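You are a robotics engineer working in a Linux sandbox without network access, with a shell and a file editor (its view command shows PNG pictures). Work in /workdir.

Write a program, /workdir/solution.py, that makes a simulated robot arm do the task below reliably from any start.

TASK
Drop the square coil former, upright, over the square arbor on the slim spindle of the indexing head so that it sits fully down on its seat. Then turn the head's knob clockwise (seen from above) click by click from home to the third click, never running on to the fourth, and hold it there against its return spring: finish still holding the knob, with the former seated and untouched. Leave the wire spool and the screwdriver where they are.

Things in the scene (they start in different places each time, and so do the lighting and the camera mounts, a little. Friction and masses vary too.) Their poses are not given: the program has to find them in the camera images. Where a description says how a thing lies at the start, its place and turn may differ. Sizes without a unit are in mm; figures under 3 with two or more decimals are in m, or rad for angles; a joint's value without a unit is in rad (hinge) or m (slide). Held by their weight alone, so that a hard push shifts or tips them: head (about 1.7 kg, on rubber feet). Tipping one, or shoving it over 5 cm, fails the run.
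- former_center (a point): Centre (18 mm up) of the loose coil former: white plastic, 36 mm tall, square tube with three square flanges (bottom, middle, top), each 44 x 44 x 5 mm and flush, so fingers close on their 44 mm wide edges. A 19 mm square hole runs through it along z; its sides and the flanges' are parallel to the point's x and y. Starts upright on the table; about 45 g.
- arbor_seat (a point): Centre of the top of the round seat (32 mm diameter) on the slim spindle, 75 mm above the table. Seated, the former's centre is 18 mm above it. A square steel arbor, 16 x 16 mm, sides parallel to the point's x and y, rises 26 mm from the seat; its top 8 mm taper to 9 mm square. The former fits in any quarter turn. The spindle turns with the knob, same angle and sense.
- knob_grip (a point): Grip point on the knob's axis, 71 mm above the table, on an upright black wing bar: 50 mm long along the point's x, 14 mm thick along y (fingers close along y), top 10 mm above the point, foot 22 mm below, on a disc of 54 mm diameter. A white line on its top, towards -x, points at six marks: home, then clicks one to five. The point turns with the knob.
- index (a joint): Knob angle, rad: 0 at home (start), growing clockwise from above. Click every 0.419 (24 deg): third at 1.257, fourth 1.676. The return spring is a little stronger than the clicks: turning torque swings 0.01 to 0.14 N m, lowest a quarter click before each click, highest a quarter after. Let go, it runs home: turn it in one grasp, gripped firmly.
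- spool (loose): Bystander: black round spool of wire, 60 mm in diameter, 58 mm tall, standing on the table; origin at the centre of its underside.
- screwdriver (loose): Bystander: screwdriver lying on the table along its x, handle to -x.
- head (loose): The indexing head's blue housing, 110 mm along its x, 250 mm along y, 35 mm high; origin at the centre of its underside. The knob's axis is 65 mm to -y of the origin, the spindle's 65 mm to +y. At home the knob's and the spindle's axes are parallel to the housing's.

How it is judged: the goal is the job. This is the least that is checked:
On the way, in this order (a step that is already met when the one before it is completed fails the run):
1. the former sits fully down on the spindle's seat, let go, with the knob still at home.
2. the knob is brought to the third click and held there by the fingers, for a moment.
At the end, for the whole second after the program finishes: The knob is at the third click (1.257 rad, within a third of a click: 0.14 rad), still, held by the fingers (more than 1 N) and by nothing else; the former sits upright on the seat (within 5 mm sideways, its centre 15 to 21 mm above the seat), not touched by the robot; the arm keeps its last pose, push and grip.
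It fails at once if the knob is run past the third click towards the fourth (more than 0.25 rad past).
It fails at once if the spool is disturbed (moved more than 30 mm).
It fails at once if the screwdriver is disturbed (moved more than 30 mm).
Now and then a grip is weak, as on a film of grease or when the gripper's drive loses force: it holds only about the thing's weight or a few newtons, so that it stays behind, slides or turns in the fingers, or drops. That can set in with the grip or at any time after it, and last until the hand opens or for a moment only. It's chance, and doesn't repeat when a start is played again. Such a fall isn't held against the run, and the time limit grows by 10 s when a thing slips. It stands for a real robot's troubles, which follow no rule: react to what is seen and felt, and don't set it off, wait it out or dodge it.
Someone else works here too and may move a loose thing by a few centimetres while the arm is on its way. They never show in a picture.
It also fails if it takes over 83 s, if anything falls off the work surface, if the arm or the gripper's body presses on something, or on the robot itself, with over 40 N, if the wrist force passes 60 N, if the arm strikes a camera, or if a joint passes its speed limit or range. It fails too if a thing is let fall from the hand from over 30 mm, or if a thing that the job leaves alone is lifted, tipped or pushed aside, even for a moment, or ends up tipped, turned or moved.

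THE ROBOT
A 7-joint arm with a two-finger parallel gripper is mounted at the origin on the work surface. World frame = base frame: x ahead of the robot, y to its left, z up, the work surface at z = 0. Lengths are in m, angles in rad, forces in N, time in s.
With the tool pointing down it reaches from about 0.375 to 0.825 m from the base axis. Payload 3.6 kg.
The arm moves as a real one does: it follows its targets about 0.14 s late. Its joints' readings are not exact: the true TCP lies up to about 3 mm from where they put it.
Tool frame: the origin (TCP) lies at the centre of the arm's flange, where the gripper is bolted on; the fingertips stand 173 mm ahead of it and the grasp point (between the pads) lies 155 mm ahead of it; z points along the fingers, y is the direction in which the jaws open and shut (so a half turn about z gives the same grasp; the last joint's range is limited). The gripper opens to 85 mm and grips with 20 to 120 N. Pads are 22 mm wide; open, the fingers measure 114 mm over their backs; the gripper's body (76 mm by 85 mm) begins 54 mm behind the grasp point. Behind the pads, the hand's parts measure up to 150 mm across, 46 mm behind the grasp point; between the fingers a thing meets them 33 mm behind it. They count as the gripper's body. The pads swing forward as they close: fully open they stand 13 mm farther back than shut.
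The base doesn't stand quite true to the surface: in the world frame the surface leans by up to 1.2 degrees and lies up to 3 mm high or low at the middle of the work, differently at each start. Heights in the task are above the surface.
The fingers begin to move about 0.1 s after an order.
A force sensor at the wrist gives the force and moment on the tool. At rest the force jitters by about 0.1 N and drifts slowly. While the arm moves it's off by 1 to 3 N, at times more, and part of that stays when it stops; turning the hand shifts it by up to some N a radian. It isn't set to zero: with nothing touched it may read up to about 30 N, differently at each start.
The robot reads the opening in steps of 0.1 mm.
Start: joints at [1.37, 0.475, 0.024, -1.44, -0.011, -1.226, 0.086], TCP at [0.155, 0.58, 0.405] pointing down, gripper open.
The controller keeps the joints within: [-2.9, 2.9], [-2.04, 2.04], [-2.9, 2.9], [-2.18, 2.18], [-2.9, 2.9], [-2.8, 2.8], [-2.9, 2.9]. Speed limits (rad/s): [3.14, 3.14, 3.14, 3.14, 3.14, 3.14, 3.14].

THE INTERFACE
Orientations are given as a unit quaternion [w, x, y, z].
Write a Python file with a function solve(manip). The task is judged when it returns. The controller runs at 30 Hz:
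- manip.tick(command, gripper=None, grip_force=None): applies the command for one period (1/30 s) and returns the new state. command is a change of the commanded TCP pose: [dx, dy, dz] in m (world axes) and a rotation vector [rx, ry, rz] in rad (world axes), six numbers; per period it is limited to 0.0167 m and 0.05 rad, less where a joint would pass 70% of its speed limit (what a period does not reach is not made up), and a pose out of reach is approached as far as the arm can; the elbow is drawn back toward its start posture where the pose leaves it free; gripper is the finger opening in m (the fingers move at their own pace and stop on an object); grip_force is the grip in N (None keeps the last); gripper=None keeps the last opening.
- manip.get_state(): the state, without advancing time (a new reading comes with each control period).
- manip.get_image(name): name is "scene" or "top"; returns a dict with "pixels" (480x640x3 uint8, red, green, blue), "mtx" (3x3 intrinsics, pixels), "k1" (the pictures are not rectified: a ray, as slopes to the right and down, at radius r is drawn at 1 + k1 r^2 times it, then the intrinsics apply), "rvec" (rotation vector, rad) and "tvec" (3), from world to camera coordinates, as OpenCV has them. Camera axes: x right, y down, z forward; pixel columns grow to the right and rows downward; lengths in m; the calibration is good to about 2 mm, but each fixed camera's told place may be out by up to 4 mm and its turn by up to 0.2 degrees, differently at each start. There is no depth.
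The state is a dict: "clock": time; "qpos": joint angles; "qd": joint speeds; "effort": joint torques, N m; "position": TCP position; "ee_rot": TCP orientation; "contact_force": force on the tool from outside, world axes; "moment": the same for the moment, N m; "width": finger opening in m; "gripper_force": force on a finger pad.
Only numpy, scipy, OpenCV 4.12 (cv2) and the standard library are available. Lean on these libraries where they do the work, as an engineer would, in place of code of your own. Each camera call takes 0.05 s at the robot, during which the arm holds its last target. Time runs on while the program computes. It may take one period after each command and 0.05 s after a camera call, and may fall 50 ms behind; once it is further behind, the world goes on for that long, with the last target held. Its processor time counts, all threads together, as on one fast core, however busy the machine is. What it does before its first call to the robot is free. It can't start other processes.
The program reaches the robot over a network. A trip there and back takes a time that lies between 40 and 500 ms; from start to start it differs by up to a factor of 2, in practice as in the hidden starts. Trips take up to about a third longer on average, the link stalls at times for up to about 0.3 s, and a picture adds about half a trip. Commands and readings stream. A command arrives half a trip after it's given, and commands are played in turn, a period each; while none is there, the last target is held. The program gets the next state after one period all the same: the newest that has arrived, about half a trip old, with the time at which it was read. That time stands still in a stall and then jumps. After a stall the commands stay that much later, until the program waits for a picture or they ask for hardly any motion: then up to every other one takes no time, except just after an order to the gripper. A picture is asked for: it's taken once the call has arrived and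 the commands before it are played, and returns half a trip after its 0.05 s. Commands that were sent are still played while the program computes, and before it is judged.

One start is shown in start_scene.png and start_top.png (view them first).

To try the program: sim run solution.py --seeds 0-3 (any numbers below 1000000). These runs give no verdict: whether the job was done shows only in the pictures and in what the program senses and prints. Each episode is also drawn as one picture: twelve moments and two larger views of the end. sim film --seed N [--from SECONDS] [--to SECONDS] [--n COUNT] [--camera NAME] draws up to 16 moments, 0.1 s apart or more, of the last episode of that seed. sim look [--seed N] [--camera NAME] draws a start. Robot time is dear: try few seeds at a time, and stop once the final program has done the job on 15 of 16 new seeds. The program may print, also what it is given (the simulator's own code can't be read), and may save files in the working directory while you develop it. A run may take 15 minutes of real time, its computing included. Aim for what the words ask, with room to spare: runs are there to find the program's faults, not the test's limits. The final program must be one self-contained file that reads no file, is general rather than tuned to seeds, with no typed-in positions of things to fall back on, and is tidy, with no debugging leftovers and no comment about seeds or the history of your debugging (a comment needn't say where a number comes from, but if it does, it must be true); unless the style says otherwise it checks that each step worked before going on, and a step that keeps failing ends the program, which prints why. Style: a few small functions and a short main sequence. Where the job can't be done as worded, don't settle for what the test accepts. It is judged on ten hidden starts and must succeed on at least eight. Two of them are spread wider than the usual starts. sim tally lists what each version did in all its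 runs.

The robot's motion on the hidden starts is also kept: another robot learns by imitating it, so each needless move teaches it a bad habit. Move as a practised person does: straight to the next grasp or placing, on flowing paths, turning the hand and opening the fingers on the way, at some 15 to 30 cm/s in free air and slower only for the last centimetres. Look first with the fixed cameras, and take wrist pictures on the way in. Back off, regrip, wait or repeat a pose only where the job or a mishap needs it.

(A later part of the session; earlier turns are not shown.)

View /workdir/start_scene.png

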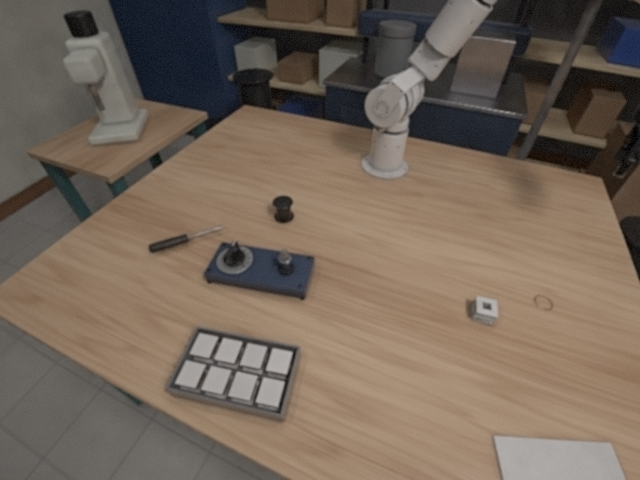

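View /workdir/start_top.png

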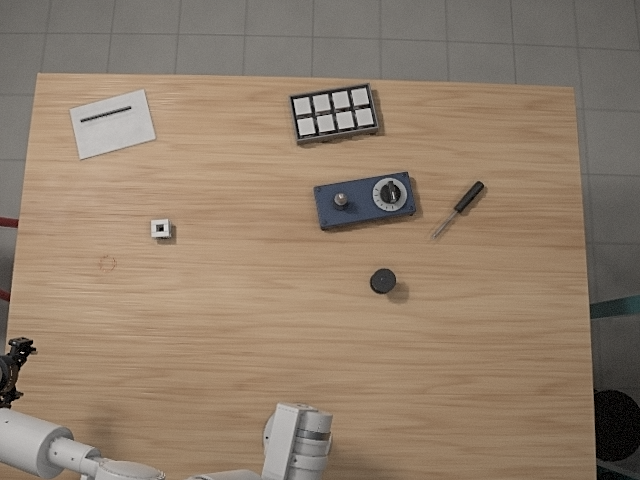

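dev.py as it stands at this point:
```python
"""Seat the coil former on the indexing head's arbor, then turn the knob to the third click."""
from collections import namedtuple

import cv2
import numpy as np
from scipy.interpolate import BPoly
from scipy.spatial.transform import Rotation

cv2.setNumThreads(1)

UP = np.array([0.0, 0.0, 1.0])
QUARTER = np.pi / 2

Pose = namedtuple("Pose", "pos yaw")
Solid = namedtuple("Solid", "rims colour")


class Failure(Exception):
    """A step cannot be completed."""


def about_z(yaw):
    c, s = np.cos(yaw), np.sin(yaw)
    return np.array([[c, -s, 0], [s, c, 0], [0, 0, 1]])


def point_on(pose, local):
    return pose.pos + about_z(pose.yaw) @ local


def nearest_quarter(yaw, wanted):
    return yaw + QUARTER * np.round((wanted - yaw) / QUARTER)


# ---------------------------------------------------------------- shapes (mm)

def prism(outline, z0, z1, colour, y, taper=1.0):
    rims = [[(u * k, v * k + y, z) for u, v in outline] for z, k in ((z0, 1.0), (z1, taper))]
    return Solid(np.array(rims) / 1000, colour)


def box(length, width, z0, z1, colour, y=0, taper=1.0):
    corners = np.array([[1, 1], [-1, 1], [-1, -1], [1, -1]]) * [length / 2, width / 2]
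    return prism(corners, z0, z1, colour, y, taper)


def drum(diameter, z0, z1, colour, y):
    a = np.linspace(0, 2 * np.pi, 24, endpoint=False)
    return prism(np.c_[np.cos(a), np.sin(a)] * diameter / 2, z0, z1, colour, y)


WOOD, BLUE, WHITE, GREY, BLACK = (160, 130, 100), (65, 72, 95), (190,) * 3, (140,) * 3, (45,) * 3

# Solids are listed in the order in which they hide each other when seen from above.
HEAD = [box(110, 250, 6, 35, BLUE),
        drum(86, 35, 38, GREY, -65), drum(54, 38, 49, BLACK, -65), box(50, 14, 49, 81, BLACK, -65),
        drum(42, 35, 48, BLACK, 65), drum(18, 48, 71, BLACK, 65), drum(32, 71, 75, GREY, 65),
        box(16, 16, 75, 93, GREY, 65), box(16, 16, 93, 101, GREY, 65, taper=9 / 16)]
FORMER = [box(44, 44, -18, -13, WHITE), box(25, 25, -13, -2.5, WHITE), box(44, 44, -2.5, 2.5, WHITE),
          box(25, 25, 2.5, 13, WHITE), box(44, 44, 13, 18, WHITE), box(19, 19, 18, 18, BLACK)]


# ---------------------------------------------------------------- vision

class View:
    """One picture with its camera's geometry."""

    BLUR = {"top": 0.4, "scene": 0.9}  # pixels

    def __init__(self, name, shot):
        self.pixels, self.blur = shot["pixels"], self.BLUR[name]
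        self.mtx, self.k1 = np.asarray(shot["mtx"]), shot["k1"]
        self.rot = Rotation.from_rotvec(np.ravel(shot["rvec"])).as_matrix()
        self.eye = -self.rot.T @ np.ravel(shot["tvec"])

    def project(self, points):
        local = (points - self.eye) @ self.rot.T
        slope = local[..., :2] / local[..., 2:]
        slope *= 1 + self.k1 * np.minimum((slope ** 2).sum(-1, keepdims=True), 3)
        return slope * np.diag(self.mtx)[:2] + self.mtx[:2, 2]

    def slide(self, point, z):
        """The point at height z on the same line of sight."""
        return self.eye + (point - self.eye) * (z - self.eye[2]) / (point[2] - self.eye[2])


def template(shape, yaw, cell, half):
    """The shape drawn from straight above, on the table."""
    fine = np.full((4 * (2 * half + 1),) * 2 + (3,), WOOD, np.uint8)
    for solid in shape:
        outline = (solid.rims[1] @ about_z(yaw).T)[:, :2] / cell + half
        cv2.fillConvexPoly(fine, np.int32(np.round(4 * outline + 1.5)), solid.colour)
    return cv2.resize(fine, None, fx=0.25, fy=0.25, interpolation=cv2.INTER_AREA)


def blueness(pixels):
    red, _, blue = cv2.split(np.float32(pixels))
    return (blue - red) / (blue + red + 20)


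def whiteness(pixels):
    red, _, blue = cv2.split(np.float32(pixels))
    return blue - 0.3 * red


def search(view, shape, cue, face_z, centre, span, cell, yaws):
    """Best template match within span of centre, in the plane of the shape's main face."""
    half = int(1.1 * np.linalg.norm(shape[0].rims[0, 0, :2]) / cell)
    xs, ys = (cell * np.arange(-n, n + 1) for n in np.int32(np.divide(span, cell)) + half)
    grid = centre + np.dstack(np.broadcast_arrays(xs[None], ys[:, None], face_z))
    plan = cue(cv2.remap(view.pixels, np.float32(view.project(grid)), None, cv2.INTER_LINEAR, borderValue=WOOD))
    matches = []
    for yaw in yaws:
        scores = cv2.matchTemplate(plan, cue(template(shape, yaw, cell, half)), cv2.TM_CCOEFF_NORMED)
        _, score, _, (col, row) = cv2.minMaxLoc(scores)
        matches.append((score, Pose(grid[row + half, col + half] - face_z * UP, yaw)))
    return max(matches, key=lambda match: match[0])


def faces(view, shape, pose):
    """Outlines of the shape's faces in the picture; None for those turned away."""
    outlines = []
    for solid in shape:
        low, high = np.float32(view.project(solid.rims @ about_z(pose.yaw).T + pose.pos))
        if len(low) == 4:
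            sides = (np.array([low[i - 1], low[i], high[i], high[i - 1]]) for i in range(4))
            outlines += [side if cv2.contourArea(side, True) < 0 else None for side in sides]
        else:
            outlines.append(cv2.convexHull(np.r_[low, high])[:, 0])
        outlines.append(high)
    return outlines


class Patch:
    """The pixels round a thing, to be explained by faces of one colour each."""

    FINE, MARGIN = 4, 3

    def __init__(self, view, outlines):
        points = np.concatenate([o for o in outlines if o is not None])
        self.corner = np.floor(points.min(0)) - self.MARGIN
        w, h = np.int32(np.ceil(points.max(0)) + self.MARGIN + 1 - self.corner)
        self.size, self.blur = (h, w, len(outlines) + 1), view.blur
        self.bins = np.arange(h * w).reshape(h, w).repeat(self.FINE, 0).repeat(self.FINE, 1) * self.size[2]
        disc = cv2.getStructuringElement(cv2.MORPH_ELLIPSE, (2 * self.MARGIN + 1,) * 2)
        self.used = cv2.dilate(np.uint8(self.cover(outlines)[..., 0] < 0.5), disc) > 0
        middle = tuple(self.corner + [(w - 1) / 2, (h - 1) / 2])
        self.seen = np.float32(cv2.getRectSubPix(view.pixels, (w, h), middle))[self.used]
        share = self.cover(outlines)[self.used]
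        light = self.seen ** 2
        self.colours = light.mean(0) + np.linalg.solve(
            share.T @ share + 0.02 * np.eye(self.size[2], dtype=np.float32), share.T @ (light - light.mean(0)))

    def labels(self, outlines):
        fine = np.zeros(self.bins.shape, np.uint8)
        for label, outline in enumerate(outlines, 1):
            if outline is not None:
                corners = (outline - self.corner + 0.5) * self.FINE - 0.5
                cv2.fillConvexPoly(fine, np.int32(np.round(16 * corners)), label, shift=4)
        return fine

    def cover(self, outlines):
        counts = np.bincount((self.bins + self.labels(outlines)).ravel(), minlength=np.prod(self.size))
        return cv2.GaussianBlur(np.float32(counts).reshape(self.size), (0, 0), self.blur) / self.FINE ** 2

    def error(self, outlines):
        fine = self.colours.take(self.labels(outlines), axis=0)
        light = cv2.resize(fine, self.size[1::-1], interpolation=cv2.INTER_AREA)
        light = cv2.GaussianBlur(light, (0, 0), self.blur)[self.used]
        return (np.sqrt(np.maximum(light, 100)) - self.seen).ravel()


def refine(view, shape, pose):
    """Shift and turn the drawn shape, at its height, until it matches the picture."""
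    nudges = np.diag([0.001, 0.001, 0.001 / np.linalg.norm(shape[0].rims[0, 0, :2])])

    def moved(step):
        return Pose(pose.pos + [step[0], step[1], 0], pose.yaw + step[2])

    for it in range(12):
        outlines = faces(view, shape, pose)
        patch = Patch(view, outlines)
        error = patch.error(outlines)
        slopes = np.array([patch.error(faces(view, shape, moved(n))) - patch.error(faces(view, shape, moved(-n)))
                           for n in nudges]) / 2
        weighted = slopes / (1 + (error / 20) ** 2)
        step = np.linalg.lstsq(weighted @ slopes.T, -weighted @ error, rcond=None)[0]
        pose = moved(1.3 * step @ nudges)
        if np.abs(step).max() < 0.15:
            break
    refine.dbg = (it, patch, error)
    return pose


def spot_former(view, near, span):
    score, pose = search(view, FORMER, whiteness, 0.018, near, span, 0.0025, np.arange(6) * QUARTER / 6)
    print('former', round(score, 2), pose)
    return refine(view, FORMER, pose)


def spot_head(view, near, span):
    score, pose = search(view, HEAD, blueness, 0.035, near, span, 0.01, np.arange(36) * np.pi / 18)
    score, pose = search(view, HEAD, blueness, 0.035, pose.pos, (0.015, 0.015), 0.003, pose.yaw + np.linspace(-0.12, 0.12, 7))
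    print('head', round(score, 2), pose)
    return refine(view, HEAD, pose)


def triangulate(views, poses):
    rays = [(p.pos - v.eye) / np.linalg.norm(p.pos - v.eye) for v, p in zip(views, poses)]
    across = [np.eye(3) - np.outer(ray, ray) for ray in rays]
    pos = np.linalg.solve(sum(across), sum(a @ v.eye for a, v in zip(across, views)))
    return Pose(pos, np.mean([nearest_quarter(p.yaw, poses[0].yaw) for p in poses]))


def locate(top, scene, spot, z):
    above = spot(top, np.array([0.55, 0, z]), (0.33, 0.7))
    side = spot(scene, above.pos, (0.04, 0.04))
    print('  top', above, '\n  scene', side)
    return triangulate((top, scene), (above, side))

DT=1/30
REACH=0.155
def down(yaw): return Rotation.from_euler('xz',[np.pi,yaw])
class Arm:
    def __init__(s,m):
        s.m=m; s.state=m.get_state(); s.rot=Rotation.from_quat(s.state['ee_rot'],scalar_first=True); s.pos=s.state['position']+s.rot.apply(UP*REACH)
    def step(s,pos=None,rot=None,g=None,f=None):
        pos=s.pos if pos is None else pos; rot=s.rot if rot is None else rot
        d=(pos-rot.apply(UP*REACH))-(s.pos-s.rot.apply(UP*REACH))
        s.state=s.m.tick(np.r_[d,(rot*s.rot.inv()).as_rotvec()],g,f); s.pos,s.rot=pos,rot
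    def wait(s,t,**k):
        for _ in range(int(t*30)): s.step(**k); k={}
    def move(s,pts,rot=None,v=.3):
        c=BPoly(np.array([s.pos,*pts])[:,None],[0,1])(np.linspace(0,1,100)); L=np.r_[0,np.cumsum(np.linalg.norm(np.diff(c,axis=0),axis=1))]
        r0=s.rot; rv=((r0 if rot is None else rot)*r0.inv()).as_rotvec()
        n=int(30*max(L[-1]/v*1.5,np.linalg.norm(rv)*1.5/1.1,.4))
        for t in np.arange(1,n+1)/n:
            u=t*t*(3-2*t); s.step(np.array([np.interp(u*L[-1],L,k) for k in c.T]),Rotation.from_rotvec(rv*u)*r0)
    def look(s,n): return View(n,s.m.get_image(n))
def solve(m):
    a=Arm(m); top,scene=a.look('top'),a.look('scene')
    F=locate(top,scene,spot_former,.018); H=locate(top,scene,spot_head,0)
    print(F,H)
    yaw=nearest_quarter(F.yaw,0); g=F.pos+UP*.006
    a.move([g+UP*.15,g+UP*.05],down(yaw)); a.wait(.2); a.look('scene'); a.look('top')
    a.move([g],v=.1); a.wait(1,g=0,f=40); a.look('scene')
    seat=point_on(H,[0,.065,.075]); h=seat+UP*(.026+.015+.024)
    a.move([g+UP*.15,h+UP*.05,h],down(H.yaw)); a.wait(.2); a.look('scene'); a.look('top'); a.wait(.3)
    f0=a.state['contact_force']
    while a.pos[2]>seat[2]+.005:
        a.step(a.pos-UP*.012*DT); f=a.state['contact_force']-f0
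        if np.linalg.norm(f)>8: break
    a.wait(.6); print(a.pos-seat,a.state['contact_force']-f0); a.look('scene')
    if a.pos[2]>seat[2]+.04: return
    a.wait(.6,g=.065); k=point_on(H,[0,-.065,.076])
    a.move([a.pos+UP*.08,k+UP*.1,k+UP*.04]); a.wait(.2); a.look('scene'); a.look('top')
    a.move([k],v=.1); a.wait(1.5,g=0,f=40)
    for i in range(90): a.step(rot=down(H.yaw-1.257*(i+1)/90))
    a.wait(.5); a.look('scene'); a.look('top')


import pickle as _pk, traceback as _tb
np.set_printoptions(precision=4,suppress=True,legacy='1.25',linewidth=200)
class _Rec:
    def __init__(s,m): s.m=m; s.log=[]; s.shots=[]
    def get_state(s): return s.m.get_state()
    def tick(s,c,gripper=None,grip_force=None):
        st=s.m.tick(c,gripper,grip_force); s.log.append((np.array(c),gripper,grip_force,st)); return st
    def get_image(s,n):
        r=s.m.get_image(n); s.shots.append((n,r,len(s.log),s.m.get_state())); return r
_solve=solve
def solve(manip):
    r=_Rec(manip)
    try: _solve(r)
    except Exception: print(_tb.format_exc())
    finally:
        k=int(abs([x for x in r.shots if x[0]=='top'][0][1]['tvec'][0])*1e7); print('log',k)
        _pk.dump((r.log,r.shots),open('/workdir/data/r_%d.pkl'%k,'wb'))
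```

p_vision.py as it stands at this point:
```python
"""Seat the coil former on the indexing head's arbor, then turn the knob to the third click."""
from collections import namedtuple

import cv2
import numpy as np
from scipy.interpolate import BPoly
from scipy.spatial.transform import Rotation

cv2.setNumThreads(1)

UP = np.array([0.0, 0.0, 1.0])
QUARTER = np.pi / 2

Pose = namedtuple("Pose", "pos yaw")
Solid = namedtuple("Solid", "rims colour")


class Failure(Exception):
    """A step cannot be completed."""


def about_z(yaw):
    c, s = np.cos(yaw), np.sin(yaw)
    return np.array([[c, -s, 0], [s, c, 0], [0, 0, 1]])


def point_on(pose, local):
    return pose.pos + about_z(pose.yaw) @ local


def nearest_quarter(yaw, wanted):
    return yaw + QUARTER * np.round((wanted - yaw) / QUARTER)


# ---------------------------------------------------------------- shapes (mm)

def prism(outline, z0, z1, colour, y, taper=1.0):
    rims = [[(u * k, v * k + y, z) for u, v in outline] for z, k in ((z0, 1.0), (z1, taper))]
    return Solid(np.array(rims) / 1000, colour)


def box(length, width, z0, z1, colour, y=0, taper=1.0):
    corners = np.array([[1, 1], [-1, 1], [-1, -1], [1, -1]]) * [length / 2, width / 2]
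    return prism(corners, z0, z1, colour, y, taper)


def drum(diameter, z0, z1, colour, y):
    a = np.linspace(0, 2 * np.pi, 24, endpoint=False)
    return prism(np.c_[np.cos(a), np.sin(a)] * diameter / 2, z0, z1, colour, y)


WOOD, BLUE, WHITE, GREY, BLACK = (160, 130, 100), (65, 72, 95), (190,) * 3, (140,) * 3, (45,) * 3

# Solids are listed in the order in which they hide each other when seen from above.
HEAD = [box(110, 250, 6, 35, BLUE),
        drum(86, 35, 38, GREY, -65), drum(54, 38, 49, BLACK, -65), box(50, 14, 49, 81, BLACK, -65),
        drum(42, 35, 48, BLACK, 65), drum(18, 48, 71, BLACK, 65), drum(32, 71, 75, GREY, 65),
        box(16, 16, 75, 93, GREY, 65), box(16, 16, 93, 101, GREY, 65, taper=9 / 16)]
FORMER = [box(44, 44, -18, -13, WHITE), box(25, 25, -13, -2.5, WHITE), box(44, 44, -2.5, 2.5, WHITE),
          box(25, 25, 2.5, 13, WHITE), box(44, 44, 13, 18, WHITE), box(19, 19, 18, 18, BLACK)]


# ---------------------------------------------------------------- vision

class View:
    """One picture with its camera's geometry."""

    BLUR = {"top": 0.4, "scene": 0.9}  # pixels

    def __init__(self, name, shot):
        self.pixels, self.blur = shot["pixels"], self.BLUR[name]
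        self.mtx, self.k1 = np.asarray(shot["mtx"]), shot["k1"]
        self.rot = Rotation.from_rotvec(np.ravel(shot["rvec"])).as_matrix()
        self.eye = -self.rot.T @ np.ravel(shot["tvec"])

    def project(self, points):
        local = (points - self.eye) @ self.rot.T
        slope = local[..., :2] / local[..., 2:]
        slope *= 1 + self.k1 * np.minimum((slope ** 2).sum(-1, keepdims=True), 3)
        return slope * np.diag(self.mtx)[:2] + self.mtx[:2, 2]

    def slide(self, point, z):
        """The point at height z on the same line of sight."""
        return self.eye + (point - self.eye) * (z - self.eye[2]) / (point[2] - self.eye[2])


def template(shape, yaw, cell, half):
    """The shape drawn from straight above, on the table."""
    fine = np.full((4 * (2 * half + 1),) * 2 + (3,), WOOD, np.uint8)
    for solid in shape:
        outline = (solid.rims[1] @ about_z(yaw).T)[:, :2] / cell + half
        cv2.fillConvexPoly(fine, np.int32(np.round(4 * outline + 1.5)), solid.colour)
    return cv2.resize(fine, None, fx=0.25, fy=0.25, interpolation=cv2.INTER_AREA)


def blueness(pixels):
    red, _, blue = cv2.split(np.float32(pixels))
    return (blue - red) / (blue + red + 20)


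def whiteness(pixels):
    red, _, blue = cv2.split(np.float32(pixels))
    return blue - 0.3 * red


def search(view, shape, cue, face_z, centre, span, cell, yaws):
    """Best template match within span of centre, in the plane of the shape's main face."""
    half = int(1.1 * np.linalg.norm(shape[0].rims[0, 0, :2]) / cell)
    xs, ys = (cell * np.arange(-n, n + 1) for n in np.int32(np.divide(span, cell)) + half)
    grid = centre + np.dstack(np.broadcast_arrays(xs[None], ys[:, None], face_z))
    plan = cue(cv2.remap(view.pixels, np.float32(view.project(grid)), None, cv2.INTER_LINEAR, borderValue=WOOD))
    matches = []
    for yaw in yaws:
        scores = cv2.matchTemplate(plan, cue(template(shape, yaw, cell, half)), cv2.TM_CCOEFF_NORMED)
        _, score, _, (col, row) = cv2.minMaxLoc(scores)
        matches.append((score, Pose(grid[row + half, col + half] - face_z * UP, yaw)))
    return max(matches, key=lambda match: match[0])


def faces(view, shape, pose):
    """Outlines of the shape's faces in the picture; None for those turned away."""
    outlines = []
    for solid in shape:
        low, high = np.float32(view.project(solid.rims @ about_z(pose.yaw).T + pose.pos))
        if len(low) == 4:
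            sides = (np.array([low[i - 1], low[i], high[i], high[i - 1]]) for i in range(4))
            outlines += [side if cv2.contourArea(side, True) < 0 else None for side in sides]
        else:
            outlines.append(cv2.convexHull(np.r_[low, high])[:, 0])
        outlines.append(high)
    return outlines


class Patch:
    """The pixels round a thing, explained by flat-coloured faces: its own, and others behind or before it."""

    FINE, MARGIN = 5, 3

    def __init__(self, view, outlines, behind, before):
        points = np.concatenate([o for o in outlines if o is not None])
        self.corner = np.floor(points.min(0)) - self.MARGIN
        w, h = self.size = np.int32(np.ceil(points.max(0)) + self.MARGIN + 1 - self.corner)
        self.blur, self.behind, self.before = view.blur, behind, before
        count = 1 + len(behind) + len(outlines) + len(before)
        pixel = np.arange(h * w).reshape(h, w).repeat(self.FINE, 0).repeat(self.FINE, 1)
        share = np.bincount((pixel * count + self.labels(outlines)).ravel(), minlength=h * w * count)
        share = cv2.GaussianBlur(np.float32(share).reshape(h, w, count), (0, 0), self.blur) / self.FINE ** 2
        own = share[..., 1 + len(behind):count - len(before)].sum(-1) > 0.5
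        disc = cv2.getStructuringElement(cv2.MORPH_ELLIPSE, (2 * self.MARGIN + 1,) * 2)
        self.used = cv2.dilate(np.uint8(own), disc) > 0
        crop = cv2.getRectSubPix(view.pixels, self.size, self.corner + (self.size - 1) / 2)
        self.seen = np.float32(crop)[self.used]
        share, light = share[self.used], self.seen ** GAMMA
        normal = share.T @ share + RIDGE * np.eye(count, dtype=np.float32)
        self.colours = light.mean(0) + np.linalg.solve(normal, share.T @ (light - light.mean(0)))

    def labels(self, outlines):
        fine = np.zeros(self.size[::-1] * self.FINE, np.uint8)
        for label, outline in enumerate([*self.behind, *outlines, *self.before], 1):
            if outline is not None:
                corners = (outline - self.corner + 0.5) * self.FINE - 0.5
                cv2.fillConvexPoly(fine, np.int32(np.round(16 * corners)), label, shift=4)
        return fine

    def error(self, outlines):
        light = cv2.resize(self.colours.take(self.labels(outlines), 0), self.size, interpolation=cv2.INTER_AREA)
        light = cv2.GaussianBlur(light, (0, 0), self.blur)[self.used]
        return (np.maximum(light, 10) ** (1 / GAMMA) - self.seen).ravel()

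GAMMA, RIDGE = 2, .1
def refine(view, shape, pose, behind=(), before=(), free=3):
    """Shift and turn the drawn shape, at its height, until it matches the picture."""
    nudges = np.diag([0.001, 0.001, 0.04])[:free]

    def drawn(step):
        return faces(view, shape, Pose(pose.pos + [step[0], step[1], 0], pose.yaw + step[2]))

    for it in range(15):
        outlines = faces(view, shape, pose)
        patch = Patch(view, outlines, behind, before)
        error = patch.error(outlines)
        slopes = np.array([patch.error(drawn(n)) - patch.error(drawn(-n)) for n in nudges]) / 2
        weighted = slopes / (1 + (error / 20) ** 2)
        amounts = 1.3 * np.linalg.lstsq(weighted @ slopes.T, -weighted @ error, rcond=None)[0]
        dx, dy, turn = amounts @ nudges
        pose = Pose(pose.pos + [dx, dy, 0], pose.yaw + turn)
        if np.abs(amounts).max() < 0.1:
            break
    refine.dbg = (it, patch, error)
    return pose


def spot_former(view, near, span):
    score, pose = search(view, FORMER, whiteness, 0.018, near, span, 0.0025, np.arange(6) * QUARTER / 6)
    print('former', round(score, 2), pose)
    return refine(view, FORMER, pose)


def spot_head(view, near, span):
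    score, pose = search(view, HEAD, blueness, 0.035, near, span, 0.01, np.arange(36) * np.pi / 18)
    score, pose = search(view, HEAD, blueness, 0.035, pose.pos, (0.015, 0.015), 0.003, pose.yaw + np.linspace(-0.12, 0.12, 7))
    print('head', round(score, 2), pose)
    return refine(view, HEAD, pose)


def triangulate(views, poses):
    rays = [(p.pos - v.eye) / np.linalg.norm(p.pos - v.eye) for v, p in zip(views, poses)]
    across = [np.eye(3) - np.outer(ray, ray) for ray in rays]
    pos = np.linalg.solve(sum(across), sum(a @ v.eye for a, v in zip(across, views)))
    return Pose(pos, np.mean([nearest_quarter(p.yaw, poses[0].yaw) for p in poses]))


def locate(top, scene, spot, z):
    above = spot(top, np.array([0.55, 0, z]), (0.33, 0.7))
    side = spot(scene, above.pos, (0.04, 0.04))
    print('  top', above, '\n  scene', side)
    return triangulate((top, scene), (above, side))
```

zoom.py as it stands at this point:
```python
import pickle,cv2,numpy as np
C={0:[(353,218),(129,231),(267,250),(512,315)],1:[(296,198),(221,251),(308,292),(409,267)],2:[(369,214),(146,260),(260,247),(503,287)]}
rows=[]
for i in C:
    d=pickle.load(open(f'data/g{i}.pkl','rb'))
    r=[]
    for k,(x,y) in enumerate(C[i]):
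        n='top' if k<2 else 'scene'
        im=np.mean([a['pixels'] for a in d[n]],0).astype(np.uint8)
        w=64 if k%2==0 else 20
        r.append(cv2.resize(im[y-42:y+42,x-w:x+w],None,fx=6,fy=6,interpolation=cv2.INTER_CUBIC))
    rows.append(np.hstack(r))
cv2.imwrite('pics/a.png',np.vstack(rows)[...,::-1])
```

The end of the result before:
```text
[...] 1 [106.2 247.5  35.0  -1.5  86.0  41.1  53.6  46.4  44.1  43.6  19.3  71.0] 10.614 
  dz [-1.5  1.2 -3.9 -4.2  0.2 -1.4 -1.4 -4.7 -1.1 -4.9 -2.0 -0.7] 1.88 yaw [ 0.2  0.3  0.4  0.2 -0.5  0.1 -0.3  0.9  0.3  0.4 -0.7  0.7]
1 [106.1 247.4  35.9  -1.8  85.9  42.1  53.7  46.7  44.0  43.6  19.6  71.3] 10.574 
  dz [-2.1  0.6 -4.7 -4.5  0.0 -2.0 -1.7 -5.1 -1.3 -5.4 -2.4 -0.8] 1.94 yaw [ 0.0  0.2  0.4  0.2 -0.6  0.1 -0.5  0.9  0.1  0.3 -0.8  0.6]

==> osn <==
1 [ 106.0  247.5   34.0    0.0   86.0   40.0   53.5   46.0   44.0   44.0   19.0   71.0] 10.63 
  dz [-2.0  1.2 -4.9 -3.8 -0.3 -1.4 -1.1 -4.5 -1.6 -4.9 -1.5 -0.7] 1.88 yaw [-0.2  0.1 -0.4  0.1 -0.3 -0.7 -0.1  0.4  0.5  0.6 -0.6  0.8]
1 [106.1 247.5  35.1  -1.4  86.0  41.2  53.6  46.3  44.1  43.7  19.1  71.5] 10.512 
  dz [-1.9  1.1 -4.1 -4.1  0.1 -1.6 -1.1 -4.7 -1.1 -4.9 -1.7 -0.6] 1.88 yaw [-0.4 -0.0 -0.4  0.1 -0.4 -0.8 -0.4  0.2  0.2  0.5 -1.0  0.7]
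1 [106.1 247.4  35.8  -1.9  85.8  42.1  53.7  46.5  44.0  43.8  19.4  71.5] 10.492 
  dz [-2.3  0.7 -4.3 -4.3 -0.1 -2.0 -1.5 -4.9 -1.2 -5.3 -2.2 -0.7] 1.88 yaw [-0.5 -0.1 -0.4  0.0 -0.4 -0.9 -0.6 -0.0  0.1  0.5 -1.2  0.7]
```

```bash
cd /workdir; cat > solution.py <<'E'
"""Seat the coil former on the indexing head's arbor, then turn the knob to the third click and hold it."""
from collections import namedtuple

import cv2
import numpy as np
from scipy.interpolate import BPoly
from scipy.spatial.transform import Rotation

cv2.setNumThreads(1)

DT = 1 / 30
UP = np.array([0.0, 0.0, 1.0])
QUARTER = np.pi / 2
REACH = 0.155                          # flange to grasp point
WORK_MIDDLE, WORK_SPAN = np.array([0.55, 0.0, 0.0]), (0.33, 0.7)
SEATED = np.array([0, 0.065, 0.093])   # centre of the seated former, in the head's frame
KNOB_HOLD = np.array([0, -0.065, 0.077])  # grasp point that keeps the fingertips clear of the knob's disc
ARBOR_HEIGHT = 0.026
FORMER_WIDTH, BAR_WIDTH = 0.044, 0.014
CLICK = 0.419

Pose = namedtuple("Pose", "pos yaw")
Solid = namedtuple("Solid", "rims colour")


class Mishap(Exception):
    """A step did not work."""


def about_z(yaw):
    c, s = np.cos(yaw), np.sin(yaw)
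    return np.array([[c, -s, 0], [s, c, 0], [0, 0, 1]])


def nearest(yaw, wanted, period=QUARTER):
    """The equivalent of yaw that lies closest to wanted."""
    return yaw + period * np.round((wanted - yaw) / period)


def ease(t):
    return t * t * (3 - 2 * t)


# ---------------------------------------------------------------- shapes, in mm

def prism(outline, z0, z1, colour, y, taper=1.0):
    rims = [[(u * k, v * k + y, z) for u, v in outline] for z, k in ((z0, 1.0), (z1, taper))]
    return Solid(np.array(rims) / 1000, colour)


def box(length, width, z0, z1, colour, y=0, taper=1.0):
    corners = np.array([[1, 1], [-1, 1], [-1, -1], [1, -1]]) * [length / 2, width / 2]
    return prism(corners, z0, z1, colour, y, taper)


def drum(diameter, z0, z1, colour, y=0):
    a = np.linspace(0, 2 * np.pi, 24, endpoint=False)
    return prism(np.c_[np.cos(a), np.sin(a)] * diameter / 2, z0, z1, colour, y)


WOOD, BLUE, WHITE, GREY, BLACK = (160, 130, 100), (65, 72, 95), (190,) * 3, (140,) * 3, (45,) * 3

# Later solids hide earlier ones. The housing is drawn as it appears: a little smaller for its
# rounded edges, and a little deeper for the dark shadow at its foot.
HEAD = [box(106, 248, -8, 34, BLUE),
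        drum(86, 35, 40.5, GREY, -65), drum(53.5, 40.5, 46, BLACK, -65), box(49, 13, 49, 80, BLACK, -65),
        drum(44, 35, 43, BLACK, 65), drum(19, 43, 71, BLACK, 65), drum(32, 71, 75, GREY, 65),
        box(16, 16, 75, 93, GREY, 65), box(16, 16, 93, 101, GREY, 65, taper=9 / 16)]
FORMER = [box(44, 44, -18, -13, WHITE), box(25, 25, -13, -2.5, WHITE), box(44, 44, -2.5, 2.5, WHITE),
          box(25, 25, 2.5, 13, WHITE), box(44, 44, 13, 18, WHITE), box(19, 19, 18, 18, BLACK)]


# ---------------------------------------------------------------- vision

class View:
    """One picture, with its camera's geometry."""

    BLUR = {"top": 0.4, "scene": 1.0}  # pixels

    def __init__(self, name, shot):
        self.name, self.pixels, self.blur = name, shot["pixels"], self.BLUR[name]
        self.mtx, self.k1 = np.asarray(shot["mtx"]), shot["k1"]
        self.rot = Rotation.from_rotvec(np.ravel(shot["rvec"])).as_matrix()
        self.eye = -self.rot.T @ np.ravel(shot["tvec"])

    def project(self, points):
        local = (points - self.eye) @ self.rot.T
        slope = local[..., :2] / local[..., 2:]
        slope *= 1 + self.k1 * np.minimum((slope ** 2).sum(-1, keepdims=True), 3)
        return slope * np.diag(self.mtx)[:2] + self.mtx[:2, 2]


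def blueness(pixels):
    red, _, blue = cv2.split(np.float32(pixels))
    return (blue - red) / (blue + red + 20)


def whiteness(pixels):
    red, _, blue = cv2.split(np.float32(pixels))
    return blue - 0.3 * red


def template(shape, yaw, cell, half):
    """The shape on the table, drawn from straight above."""
    fine = np.full((4 * (2 * half + 1),) * 2 + (3,), WOOD, np.uint8)
    for solid in shape:
        outline = (solid.rims[1] @ about_z(yaw).T)[:, :2] / cell + half
        cv2.fillConvexPoly(fine, np.int32(np.round(4 * outline + 1.5)), solid.colour)
    return cv2.resize(fine, None, fx=0.25, fy=0.25, interpolation=cv2.INTER_AREA)


def search(view, shape, cue, face_z, centre, span, cell, yaws):
    """Score and pose of the best match within span of centre, in the plane of the shape's top face."""
    half = int(1.1 * np.linalg.norm(shape[0].rims[0, 0, :2]) / cell)
    xs, ys = (cell * np.arange(-n, n + 1) for n in np.int32(np.broadcast_to(span, 2) / cell) + half)
    grid = centre + np.dstack(np.broadcast_arrays(xs[None], ys[:, None], face_z))
    plan = cue(cv2.remap(view.pixels, np.float32(view.project(grid)), None, cv2.INTER_LINEAR, borderValue=WOOD))
    matches = []
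    for yaw in yaws:
        scores = cv2.matchTemplate(plan, cue(template(shape, yaw, cell, half)), cv2.TM_CCOEFF_NORMED)
        _, score, _, (col, row) = cv2.minMaxLoc(scores)
        matches.append((score, Pose(grid[row + half, col + half] - face_z * UP, yaw)))
    return max(matches, key=lambda match: match[0])


def faces(view, shape, pose):
    """Outlines of the shape's faces in the picture; None for those turned away."""
    outlines = []
    for solid in shape:
        low, high = np.float32(view.project(solid.rims @ about_z(pose.yaw).T + pose.pos))
        if len(low) == 4:
            sides = (np.array([low[i - 1], low[i], high[i], high[i - 1]]) for i in range(4))
            outlines += [side if cv2.contourArea(side, True) < 0 else None for side in sides] + [high]
        else:
            outlines.append(cv2.convexHull(np.r_[low, high])[:, 0])
    return outlines


class Patch:
    """The pixels round a thing, explained by flat-coloured faces: its own, and others behind or before it."""

    FINE, MARGIN = 4, 3

    def __init__(self, view, outlines, behind, before):
        points = np.concatenate([o for o in outlines if o is not None])
        self.corner = np.floor(points.min(0)) - self.MARGIN
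        w, h = self.size = np.int32(np.ceil(points.max(0)) + self.MARGIN + 1 - self.corner)
        self.blur, self.behind, self.before = view.blur, behind, before
        count = 1 + len(behind) + len(outlines) + len(before)
        pixel = np.arange(h * w).reshape(h, w).repeat(self.FINE, 0).repeat(self.FINE, 1)
        share = np.bincount((pixel * count + self.labels(outlines)).ravel(), minlength=h * w * count)
        share = cv2.GaussianBlur(np.float32(share).reshape(h, w, count), (0, 0), self.blur) / self.FINE ** 2
        own = share[..., 1 + len(behind):count - len(before)].sum(-1) > 0.5
        disc = cv2.getStructuringElement(cv2.MORPH_ELLIPSE, (2 * self.MARGIN + 1,) * 2)
        self.used = cv2.dilate(np.uint8(own), disc) > 0
        seen = np.float32(cv2.getRectSubPix(view.pixels, self.size, self.corner + (self.size - 1) / 2))[self.used]
        self.seen, self.share = seen - seen.mean(0), share[self.used]
        self.to_colours = np.linalg.inv(self.share.T @ self.share + np.float32(0.1 * np.eye(count))) @ self.share.T
        self.colours = self.to_colours @ self.seen
        self.error = (self.share @ self.colours - self.seen).ravel()

    def labels(self, outlines):
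        fine = np.zeros(self.size[::-1] * self.FINE, np.uint8)
        for label, outline in enumerate([*self.behind, *outlines, *self.before], 1):
            if outline is not None:
                corners = (outline - self.corner + 0.5) * self.FINE - 0.5
                cv2.fillConvexPoly(fine, np.int32(np.round(16 * corners)), label, shift=4)
        return fine

    def slope(self, ahead, back):
        """How the pixels change between two drawings, less what other face colours could account for."""
        fine = self.colours.take(self.labels(ahead), 0) - self.colours.take(self.labels(back), 0)
        change = cv2.GaussianBlur(cv2.resize(fine, self.size, interpolation=cv2.INTER_AREA), (0, 0), self.blur)
        change = change[self.used] / 2
        return (change - self.share @ (self.to_colours @ change)).ravel()


def refine(view, shape, pose, behind=(), before=()):
    """Shift and turn the drawn shape, at its height, until it matches the picture."""
    nudges = np.diag([0.001, 0.001, 0.0013 / np.linalg.norm(shape[0].rims[0, 0, :2])])

    def moved(step):
        return Pose(pose.pos + [step[0], step[1], 0], pose.yaw + step[2])

    for _ in range(8):
        patch = Patch(view, faces(view, shape, pose), behind, before)
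        slopes = np.array([patch.slope(faces(view, shape, moved(n)), faces(view, shape, moved(-n))) for n in nudges])
        weighted = slopes / (1 + (patch.error / 15) ** 2)
        amounts = np.linalg.lstsq(weighted @ slopes.T, -weighted @ patch.error, rcond=None)[0]
        pose = moved(amounts @ nudges)
        if np.abs(amounts).max() < 0.1:
            break
    return pose


def spot_former(view, near, span):
    score, pose = search(view, FORMER, whiteness, 0.018, near, span, 0.0025, np.arange(6) * QUARTER / 6)
    print('former score', view.name, round(score, 2))  # DBG
    if score < 0.7:
        raise Mishap(f"the {view.name} camera does not show the former standing upright")
    return refine(view, FORMER, pose)


def spot_head(view, near, span):
    _, pose = search(view, HEAD, blueness, 0.035, near, span, 0.01, np.arange(-18, 18) * np.pi / 18)
    score, pose = search(view, HEAD, blueness, 0.035, pose.pos, 0.015, 0.003, pose.yaw + np.linspace(-0.12, 0.12, 7))
    print('head score', view.name, round(score, 2))  # DBG
    if score < 0.6:
        raise Mishap(f"the {view.name} camera does not show the indexing head")
    return refine(view, HEAD, pose)


# ---------------------------------------------------------------- where things are

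class World:
    """Kalman filter over the things' places, the table's plane and the errors of the camera mounts."""

    SLOTS = {"top": slice(0, 6), "scene": slice(6, 12), "table": slice(12, 15),
             "head": slice(15, 18), "former": slice(18, 21)}

    def __init__(self):
        camera, table = [0.003] * 3 + [0.002] * 3, [0.0023, 0.011, 0.011]
        self.mean, self.cov = np.zeros(21), np.diag(np.square(2 * camera + table + [1.0] * 6))
        self.yaw, self.in_scene = {}, {}

    def __getitem__(self, name):
        return self.mean[self.SLOTS[name]].copy()

    def on_head(self, local):
        offset, lean = about_z(self.yaw["head"]) @ local, self["table"][1:]
        return self["head"] + offset + np.r_[-lean * (offset[2] - 0.04), lean @ offset[:2]]

    def learn(self, value, sigma, **terms):
        """Take in that the sum of (matrix @ named part of the state) equals value, to within sigma."""
        rows = np.zeros((np.size(value), len(self.mean)))
        for name, matrix in terms.items():
            rows[:, self.SLOTS[name]] = matrix
        gain = self.cov @ rows.T @ np.linalg.inv(rows @ self.cov @ rows.T + sigma ** 2 * np.eye(len(rows)))
        self.mean += gain @ (value - rows @ self.mean)
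        self.cov -= gain @ rows @ self.cov

    def blur(self, thing, *spreads):
        """Allow that the thing has moved by about each of these vectors, either way."""
        slot = self.SLOTS[thing]
        self.cov[slot, slot] += sum(np.outer(s, s) for s in spreads)

    def shift(self, thing, before, after):
        """Move the thing along with a frame that went from one pose to another."""
        slot, change = self.SLOTS[thing], np.eye(len(self.mean))
        change[slot, slot] = about_z(after.yaw - before.yaw)
        self.mean[slot] = after.pos + change[slot, slot] @ (self[thing] - before.pos)
        self.cov = change @ self.cov @ change.T
        self.yaw[thing] += after.yaw - before.yaw

    @staticmethod
    def mount_effect(view, point):
        return np.c_[np.eye(3), np.cross(point - view.eye, np.eye(3))]

    def as_seen(self, view, point):
        return point + self.mount_effect(view, point) @ self[view.name]

    def sight(self, thing, view, point, sigma=0.001):
        """Take in that the thing lies on the line of sight through point."""
        across = np.linalg.svd([point - view.eye])[2][1:]
        self.learn(across @ point, sigma, **{thing: across, view.name: across @ self.mount_effect(view, point)})

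    def locate(self, thing, spot, height, top, scene):
        above = spot(top, WORK_MIDDLE + height * UP, WORK_SPAN)
        aside = spot(scene, above.pos, 0.14)
        self.blur(thing, *np.eye(3))
        self.sight(thing, top, above.pos)
        self.sight(thing, scene, aside.pos)
        if self[thing][2] < height + 0.03:
            self.learn(height, 0.001, **{thing: UP, "table": -np.r_[1, (above.pos - WORK_MIDDLE)[:2]]})
        self.yaw[thing], self.in_scene[thing] = (above.yaw + nearest(aside.yaw, above.yaw)) / 2, aside

    def follow(self, thing, now, tolerance):
        """Go along with a move that the scene camera shows."""
        before = self.in_scene[thing]
        now = Pose(now.pos, nearest(now.yaw, before.yaw))
        print('follow', thing, (now.pos - before.pos) * 1e3, now.yaw - before.yaw)  # DBG
        if np.linalg.norm(now.pos - before.pos) > tolerance or abs(now.yaw - before.yaw) > 0.1:
            self.shift(thing, Pose(self[thing], before.yaw), Pose(self[thing] + now.pos - before.pos, now.yaw))
            self.blur(thing, *0.001 * np.eye(3))
            self.in_scene[thing] = now


# ---------------------------------------------------------------- the arm

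def pointing_down(yaw):
    return Rotation.from_euler("xz", [np.pi, yaw])


class Arm:
    """Commands and readings in terms of the grasp point."""

    def __init__(self, manip):
        self.manip, self.state = manip, manip.get_state()
        self.pos, self.rot = self.hand().pos, Rotation.from_quat(np.roll(self.state["ee_rot"], -1))
        self.forces = [self.state["contact_force"]]

    def hand(self):
        """The measured pose."""
        axes = Rotation.from_quat(np.roll(self.state["ee_rot"], -1)).as_matrix()
        return Pose(self.state["position"] + REACH * axes[:, 2], np.arctan2(axes[1, 0], axes[0, 0]))

    def force(self, periods=2):
        return np.mean(self.forces[-periods:], axis=0)

    def holds(self, width, tolerance=0.004):
        return abs(self.state["width"] - width) < tolerance

    def look(self, name):
        view = View(name, self.manip.get_image(name))
        self.state = self.manip.get_state()
        return view

    def step(self, pos, rot, opening=None, grip=None):
        shift = pos - self.pos - (rot.apply(REACH * UP) - self.rot.apply(REACH * UP))
        self.state = self.manip.tick(np.r_[shift, (rot * self.rot.inv()).as_rotvec()], opening, grip)
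        self.pos, self.rot = pos, rot
        self.forces.append(self.state["contact_force"])

    def stay(self, seconds, opening=None):
        for i in range(round(seconds / DT)):
            self.step(self.pos, self.rot, None if i else opening)

    def move(self, points, rot=None, speed=0.25, opening=None, check=None):
        """Follow the Bezier curve with these control points, turning and setting the fingers on the way."""
        curve = BPoly(np.array([self.pos, *points])[:, None], [0, 1])(np.linspace(0, 1, 100))
        along = np.r_[0, np.cumsum(np.linalg.norm(np.diff(curve, axis=0), axis=1))]
        start = self.rot
        turn = np.zeros(3) if rot is None else (rot * start.inv()).as_rotvec()
        periods = round((0.25 + max(along[-1] / speed, np.linalg.norm(turn) / 0.9)) / DT)
        for i in range(periods):
            share = ease((i + 1) / periods)
            pos = np.array([np.interp(share * along[-1], along, axis) for axis in curve.T])
            self.step(pos, Rotation.from_rotvec(share * turn) * start, None if i else opening)
            if check:
                check()

    def grasp(self, width, grip, what):
        """Close the fingers and check that they stop at the thing's width."""
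        widths = {}
        self.step(self.pos, self.rot, 0.0, grip)
        was = self.state["width"]
        for _ in range(75):
            self.step(self.pos, self.rot)
            widths[self.state["clock"]] = self.state["width"]
            last = list(widths.values())[-3:]
            if last[0] < was - 0.004 and len(last) == 3 and np.ptp(last) < 0.0004:
                break
        print('grasp', self.state['clock'], self.state['width'], self.state['gripper_force'])  # DBG
        if not self.holds(width):
            raise Mishap(f"the fingers did not close squarely on the {what}")

    def give_way(self, push, threshold):
        """A sideways step towards the place where the push would be gone; force and place are read together."""
        size = np.linalg.norm(push[:2])
        if size < threshold:
            return np.zeros(3)
        way = np.r_[push[:2], 0] / size
        ahead = way @ (self.hand().pos - self.pos) + (size - threshold / 2) / 5000
        return way * np.clip(ahead, 0, 0.01 * DT)


# ---------------------------------------------------------------- the job

def survey(arm):
    world, top, scene = World(), arm.look("top"), arm.look("scene")
    world.locate("head", spot_head, 0.0, top, scene)
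    world.locate("former", spot_former, 0.018, top, scene)
    print(world.mean, world.yaw)  # DBG
    return world


def pick_former(arm, world):
    yaw = nearest(world.yaw["former"], 0.1)
    hover = world["former"] + 0.058 * UP
    arm.move([hover + 0.08 * UP, hover], pointing_down(yaw), opening=0.075)
    arm.stay(0.1)
    world.follow("former", spot_former(arm.look("scene"), world.in_scene["former"].pos, 0.08), 0.003)
    hold = world["former"] + 0.008 * UP
    arm.move([hold + 0.05 * UP, hold + 0.04 * UP, hold], pointing_down(nearest(world.yaw["former"], yaw)), 0.12)
    arm.stay(0.1)
    arm.grasp(FORMER_WIDTH, 22, "former")
    hand = arm.hand()
    jaws = about_z(hand.yaw)[:, 1]
    world.blur("former", 0.1 * jaws)
    world.learn(jaws @ hand.pos, 0.0005, former=jaws)
    world.yaw["former"] = hand.yaw


def seat_former(arm, world):
    taken = arm.hand()
    yaw = nearest(world.yaw["head"], 0.2)
    hover = world.on_head(SEATED) + (ARBOR_HEIGHT + 0.018 + 0.008) * UP
    arm.move([np.r_[arm.pos[:2], hover[2] + 0.025], hover + 0.025 * UP, hover], pointing_down(yaw))
    arm.stay(0.2)
    view = arm.look("scene")
    hand = arm.hand()
    world.shift("former", taken, hand)
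    world.blur("former", *0.0013 * np.eye(3))
    guess = Pose(world.as_seen(view, world["former"]), hand.yaw)
    pads = sorted(([box(22, 9, -15, 30, BLACK, y)] for y in (-26.5, 26.5)), key=lambda p: (about_z(hand.yaw) @ p[0].rims.mean((0, 1))) @ (view.eye - hand.pos))
    seen = refine(view, FORMER, guess, faces(view, HEAD, world.in_scene["head"]) + faces(view, pads[0], hand), faces(view, pads[1], hand))
    world.sight("former", view, seen.pos)
    print('inhand', guess, (seen.pos - guess.pos) * 1e3, seen.yaw - guess.yaw)  # DBG
    goal = world.on_head(SEATED) + hand.pos - world["former"]
    print('goal', goal, (goal - hover) * 1e3)  # DBG
    zero = arm.force(3)
    arm.move([np.r_[goal[:2], arm.pos[2] - 0.004], goal + (ARBOR_HEIGHT + 0.005) * UP], speed=0.06)
    for _ in range(150):
        push, at = arm.force() - zero, arm.hand().pos
        z = max(arm.pos[2] - 0.015 * DT, at[2] - 0.008 * (1 - min(push[2] / 8, 1)), goal[2] - 0.005)
        arm.step(np.r_[arm.pos[:2], min(z, arm.pos[2]) if push[2] < 3 else z] + arm.give_way(push, 2), arm.rot)
        if push[2] > 6 and at[2] < goal[2] + 0.008 or at[2] < goal[2] - 0.004:
            break
    arm.stay(0.4)
    print('in', (at - goal) * 1e3, push)  # DBG
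    if at[2] > goal[2] + 0.01:
        raise Mishap("blocked")
    arm.stay(0.25, 0.064)


def index_knob(arm, world):
    yaw = nearest(world.yaw["head"], 0.6, np.pi)
    hold = world.on_head(KNOB_HOLD)
    arm.move([arm.pos + 0.055 * UP] * 2 + [hold + 0.07 * UP, hold + 0.04 * UP], pointing_down(yaw))
    arm.stay(0.1)
    arm.look("scene")
    zero = arm.force(3)
    arm.move([hold], speed=0.12, opening=0.04)
    arm.stay(0.1)
    arm.grasp(BAR_WIDTH, 60, "knob")
    for click in range(3):
        for i in range(21):
            arm.step(arm.pos + arm.give_way(arm.force() - zero, 5), pointing_down(yaw - CLICK * (click + ease((i + 1) / 21))))
    arm.stay(0.7)
    arm.look("scene")


def solve(manip):
    arm = Arm(manip)
    world = survey(arm)
    pick_former(arm, world)
    seat_former(arm, world)
    index_knob(arm, world)
E
cat > t8.py <<'E'
from solution import *
import solution,pickle,time
np.set_printoptions(precision=1,suppress=True,linewidth=200,floatmode='fixed',sign=' ')
solution.print=lambda *a:None
for i in range(12):
    d=pickle.load(open(f'data/g{i}.pkl','rb'))
    class A:
        look=staticmethod(lambda n:View(n,d[n][0]))
    t=time.process_time();w=survey(A);print(w.mean*1e3,round(time.process_time()-t,2))
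print(np.sqrt(np.diag(w.cov))*1e3)
E
OMP_NUM_THREADS=1 python3 t8.py; cat solution.py p_wrap.py > dev.py; sim run dev.py --seeds 0-3
```

```text
[   2.1    0.6   -0.1    0.4   -1.4   -0.4   -2.1   -0.6    3.0   -0.0    1.2    0.4    1.7    0.2   12.4  570.1 -144.3    0.0  542.4  429.7   25.3] 0.19
[ -1.7   2.1  -0.1   1.5   1.3   0.2   1.7  -2.1  -1.3  -0.5  -0.7   0.6  -0.8  -2.6   1.2 636.9  10.2  -1.3 500.0 206.6  17.6] 0.19
[   1.9   -0.6    1.7   -0.2   -1.6   -0.6   -1.9    0.6   -1.8    0.6    0.2    0.3   -0.1   -1.9   13.8  574.6 -187.3   -2.9  493.6  393.1   23.7] 0.2
[  -0.1   -1.0    0.5   -0.7   -0.0   -0.3    0.1    1.0   -1.6    0.4   -0.4   -0.1   -0.7    0.1    1.3  558.3 -133.0   -1.0  448.1  321.9   17.7] 0.18
[ -0.0  -0.7  -0.5  -0.5   0.1  -0.1   0.0   0.7   1.0   0.2   0.2  -0.2   0.3  -0.5   2.7 626.5  36.4   0.3 533.1 251.0  19.1] 0.2
[ -0.6   0.3  -0.2   0.3   0.5  -0.4   0.6  -0.3   0.1   0.3   0.0   0.6  -0.1  -7.3  14.6 540.1  38.6   0.2 384.2 345.2  24.6] 0.19
[  -0.7   -0.7   -0.6   -0.5    0.6   -0.2    0.8    0.7    0.3    0.1   -0.2    0.0   -0.2   -0.6   -1.2  577.8 -133.2   -0.0  686.1  193.2   17.5] 0.18
[  0.2  -0.8  -0.4  -0.5  -0.1  -0.4  -0.2   0.8   1.2   0.5   0.4   0.1   0.5  -2.2  11.6 563.5 -23.5   0.0 477.7 406.3  23.6] 0.16
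[ -0.8  -0.7   0.1  -0.5   0.6  -0.1   0.8   0.7  -1.5   0.3  -0.5  -0.1  -0.9   0.1  -0.9 564.1 -23.0  -0.9 505.5 226.6  16.9] 0.18
[  1.0  -0.5   0.5  -0.4  -0.8   0.0  -1.0   0.5  -0.0   0.1   0.3  -0.3   0.2   0.0  -0.6 560.9 -63.7   0.3 657.9 213.5  18.1] 0.17
[ -0.1  -0.8  -0.0  -0.5   0.1  -0.4   0.1   0.8  -0.3   0.4  -0.0   0.1  -0.2  -2.4   7.5 557.7 -61.7  -1.0 480.0 174.0  19.5] 0.17
[  -1.9    0.3   -0.8    0.2    1.4    0.3    1.9   -0.3   -0.4   -0.2   -0.6   -0.0   -0.7    1.8   -6.3  600.6 -160.0    0.4  482.9  246.9   15.4] 0.22
[  2.6   2.6   2.8   1.7   1.7   2.0   2.6   2.6   2.3   1.9   1.9   1.9   2.1  10.7   6.6   2.9   3.0   2.4   3.0   2.8   2.6]
seed 0: ran (4.65 s, 0.23 s of it while the program computed)
  peaks (forces smoothed over 0.04 s; joint_speed as a share of its limit): {'wrist_N': 1.39, 'joint_speed': 0.14}
  printed:
    head score top 0.96
    head score scene 0.93
    former score top 0.86
    former score scene 0.91
    [ 0.0021  0.0006 -0.0001  0.0004 -0.0014 -0.0004 -0.0021 -0.0006  0.003  -0.      0.0012  0.0004  0.0017  0.0002  0.0124  0.5701 -0.1443  0.      0.5424  0.4297  0.0253] {'head': -0.34242305406326845, 'former': 0.41772989988215925}
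    former score scene 0.54
    Traceback (most recent call last):
      File "/workdir/dev.py", line 463, in solve
        try: _solve(r)
             ~~~~~~^^^
      File "/workdir/dev.py", line 446, in solve
        pick_former(arm, world)
        ~~~~~~~~~~~^^^^^^^^^^^^
      File "/workdir/dev.py", line 382, in pick_former
        world.follow("former", spot_former(arm.look("scene"), world.in_scene["former"].pos, 0.08), 0.003)
                               ~~~~~~~~~~~^^^^^^^^^^^^^^^^^^^^^^^^^^^^^^^^^^^^^^^^^^^^^^^^^^^^^^^
      File "/workdir/dev.py", line 200, in spot_former
        raise Mishap(f"the {view.name} camera does not show the former standing upright")
    program.Mishap: the scene camera does not show the former standing upright
    
    log 199222
seed 1: ran (4.91 s, 0.24 s of it while the program computed)
  peaks (forces smoothed over 0.04 s; joint_speed as a share of its limit): {'wrist_N': 1.85, 'joint_speed': 0.17}
  printed:
    head score top 0.97
    head score scene 0.94
    former score top 0.9
    former score scene 0.89
    [-0.0017  0.0021 -0.0001  0.0015  0.0013  0.0002  0.0017 -0.0021 -0.0013 -0.0005 -0.0007  0.0006 -0.0008 -0.0026  0.0012  0.6369  0.0102 -0.0013  0.5     0.2066  0.0176] {'head': 0.3143965861349245, 'former': 0.7668492162071685}
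    former score scene 0.53
    Traceback (most recent call last):
      File "/workdir/dev.py", line 463, in solve
        try: _solve(r)
             ~~~~~~^^^
      File "/workdir/dev.py", line 446, in solve
        pick_former(arm, world)
        ~~~~~~~~~~~^^^^^^^^^^^^
      File "/workdir/dev.py", line 382, in pick_former
        world.follow("former", spot_former(arm.look("scene"), world.in_scene["former"].pos, 0.08), 0.003)
                               ~~~~~~~~~~~^^^^^^^^^^^^^^^^^^^^^^^^^^^^^^^^^^^^^^^^^^^^^^^^^^^^^^^
      File "/workdir/dev.py", line 200, in spot_former
        raise Mishap(f"the {view.name} camera does not show the former standing upright")
    program.Mishap: the scene camera does not show the former standing upright
    
    log 22971
seed 2: ran (4.73 s, 0.24 s of it while the program computed)
  peaks (forces smoothed over 0.04 s; joint_speed as a share of its limit): {'wrist_N': 1.48, 'joint_speed': 0.15}; upsets: ['former was moved 19 mm at 2.4 s']
  printed:
    head score top 0.97
    head score scene 0.93
    former score top 0.88
    former score scene 0.85
    [ 0.0019 -0.0006  0.0017 -0.0002 -0.0016 -0.0006 -0.0019  0.0006 -0.0018  0.0006  0.0002  0.0003 -0.0001 -0.0019  0.0138  0.5746 -0.1873 -0.0029  0.4936  0.3931  0.0237] {'head': -0.28501497715845636, 'former': 0.8591073149925033}
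    former score scene 0.66
    Traceback (most recent call last):
      File "/workdir/dev.py", line 463, in solve
        try: _solve(r)
             ~~~~~~^^^
      File "/workdir/dev.py", line 446, in solve
        pick_former(arm, world)
        ~~~~~~~~~~~^^^^^^^^^^^^
      File "/workdir/dev.py", line 382, in pick_former
        world.follow("former", spot_former(arm.look("scene"), world.in_scene["former"].pos, 0.08), 0.003)
                               ~~~~~~~~~~~^^^^^^^^^^^^^^^^^^^^^^^^^^^^^^^^^^^^^^^^^^^^^^^^^^^^^^^
      File "/workdir/dev.py", line 200, in spot_former
        raise Mishap(f"the {view.name} camera does not show the former standing upright")
    program.Mishap: the scene camera does not show the former standing upright
    
    log 95180
seed 3: ran (4.75 s, 0.25 s of it while the program computed)
  peaks (forces smoothed over 0.04 s; joint_speed as a share of its limit): {'wrist_N': 0.95, 'joint_speed': 0.14}; upsets: ['former was moved 25 mm at 2.1 s']
  printed:
    head score top 0.97
    head score scene 0.92
    former score top 0.89
    former score scene 0.81
    [-0.0001 -0.001   0.0005 -0.0007 -0.     -0.0003  0.0001  0.001  -0.0016  0.0004 -0.0004 -0.0001 -0.0007  0.0001  0.0013  0.5583 -0.133  -0.001   0.4481  0.3219  0.0177] {'head': 0.05906057271192991, 'former': 1.3556680750726486}
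    former score scene 0.67
    Traceback (most recent call last):
      File "/workdir/dev.py", line 463, in solve
        try: _solve(r)
             ~~~~~~^^^
      File "/workdir/dev.py", line 446, in solve
        pick_former(arm, world)
        ~~~~~~~~~~~^^^^^^^^^^^^
      File "/workdir/dev.py", line 382, in pick_former
        world.follow("former", spot_former(arm.look("scene"), world.in_scene["former"].pos, 0.08), 0.003)
                               ~~~~~~~~~~~^^^^^^^^^^^^^^^^^^^^^^^^^^^^^^^^^^^^^^^^^^^^^^^^^^^^^^^
      File "/workdir/dev.py", line 200, in spot_former
        raise Mishap(f"the {view.name} camera does not show the former standing upright")
    program.Mishap: the scene camera does not show the former standing upright
    
    log 149345
seed 0 drawn, picture: /workdir/pics/film_18_0.png
seed 1 drawn, picture: /workdir/pics/film_18_1.png
seed 2 drawn, picture: /workdir/pics/film_18_2.png
seed 3 drawn, picture: /workdir/pics/film_18_3.png
4 run
```

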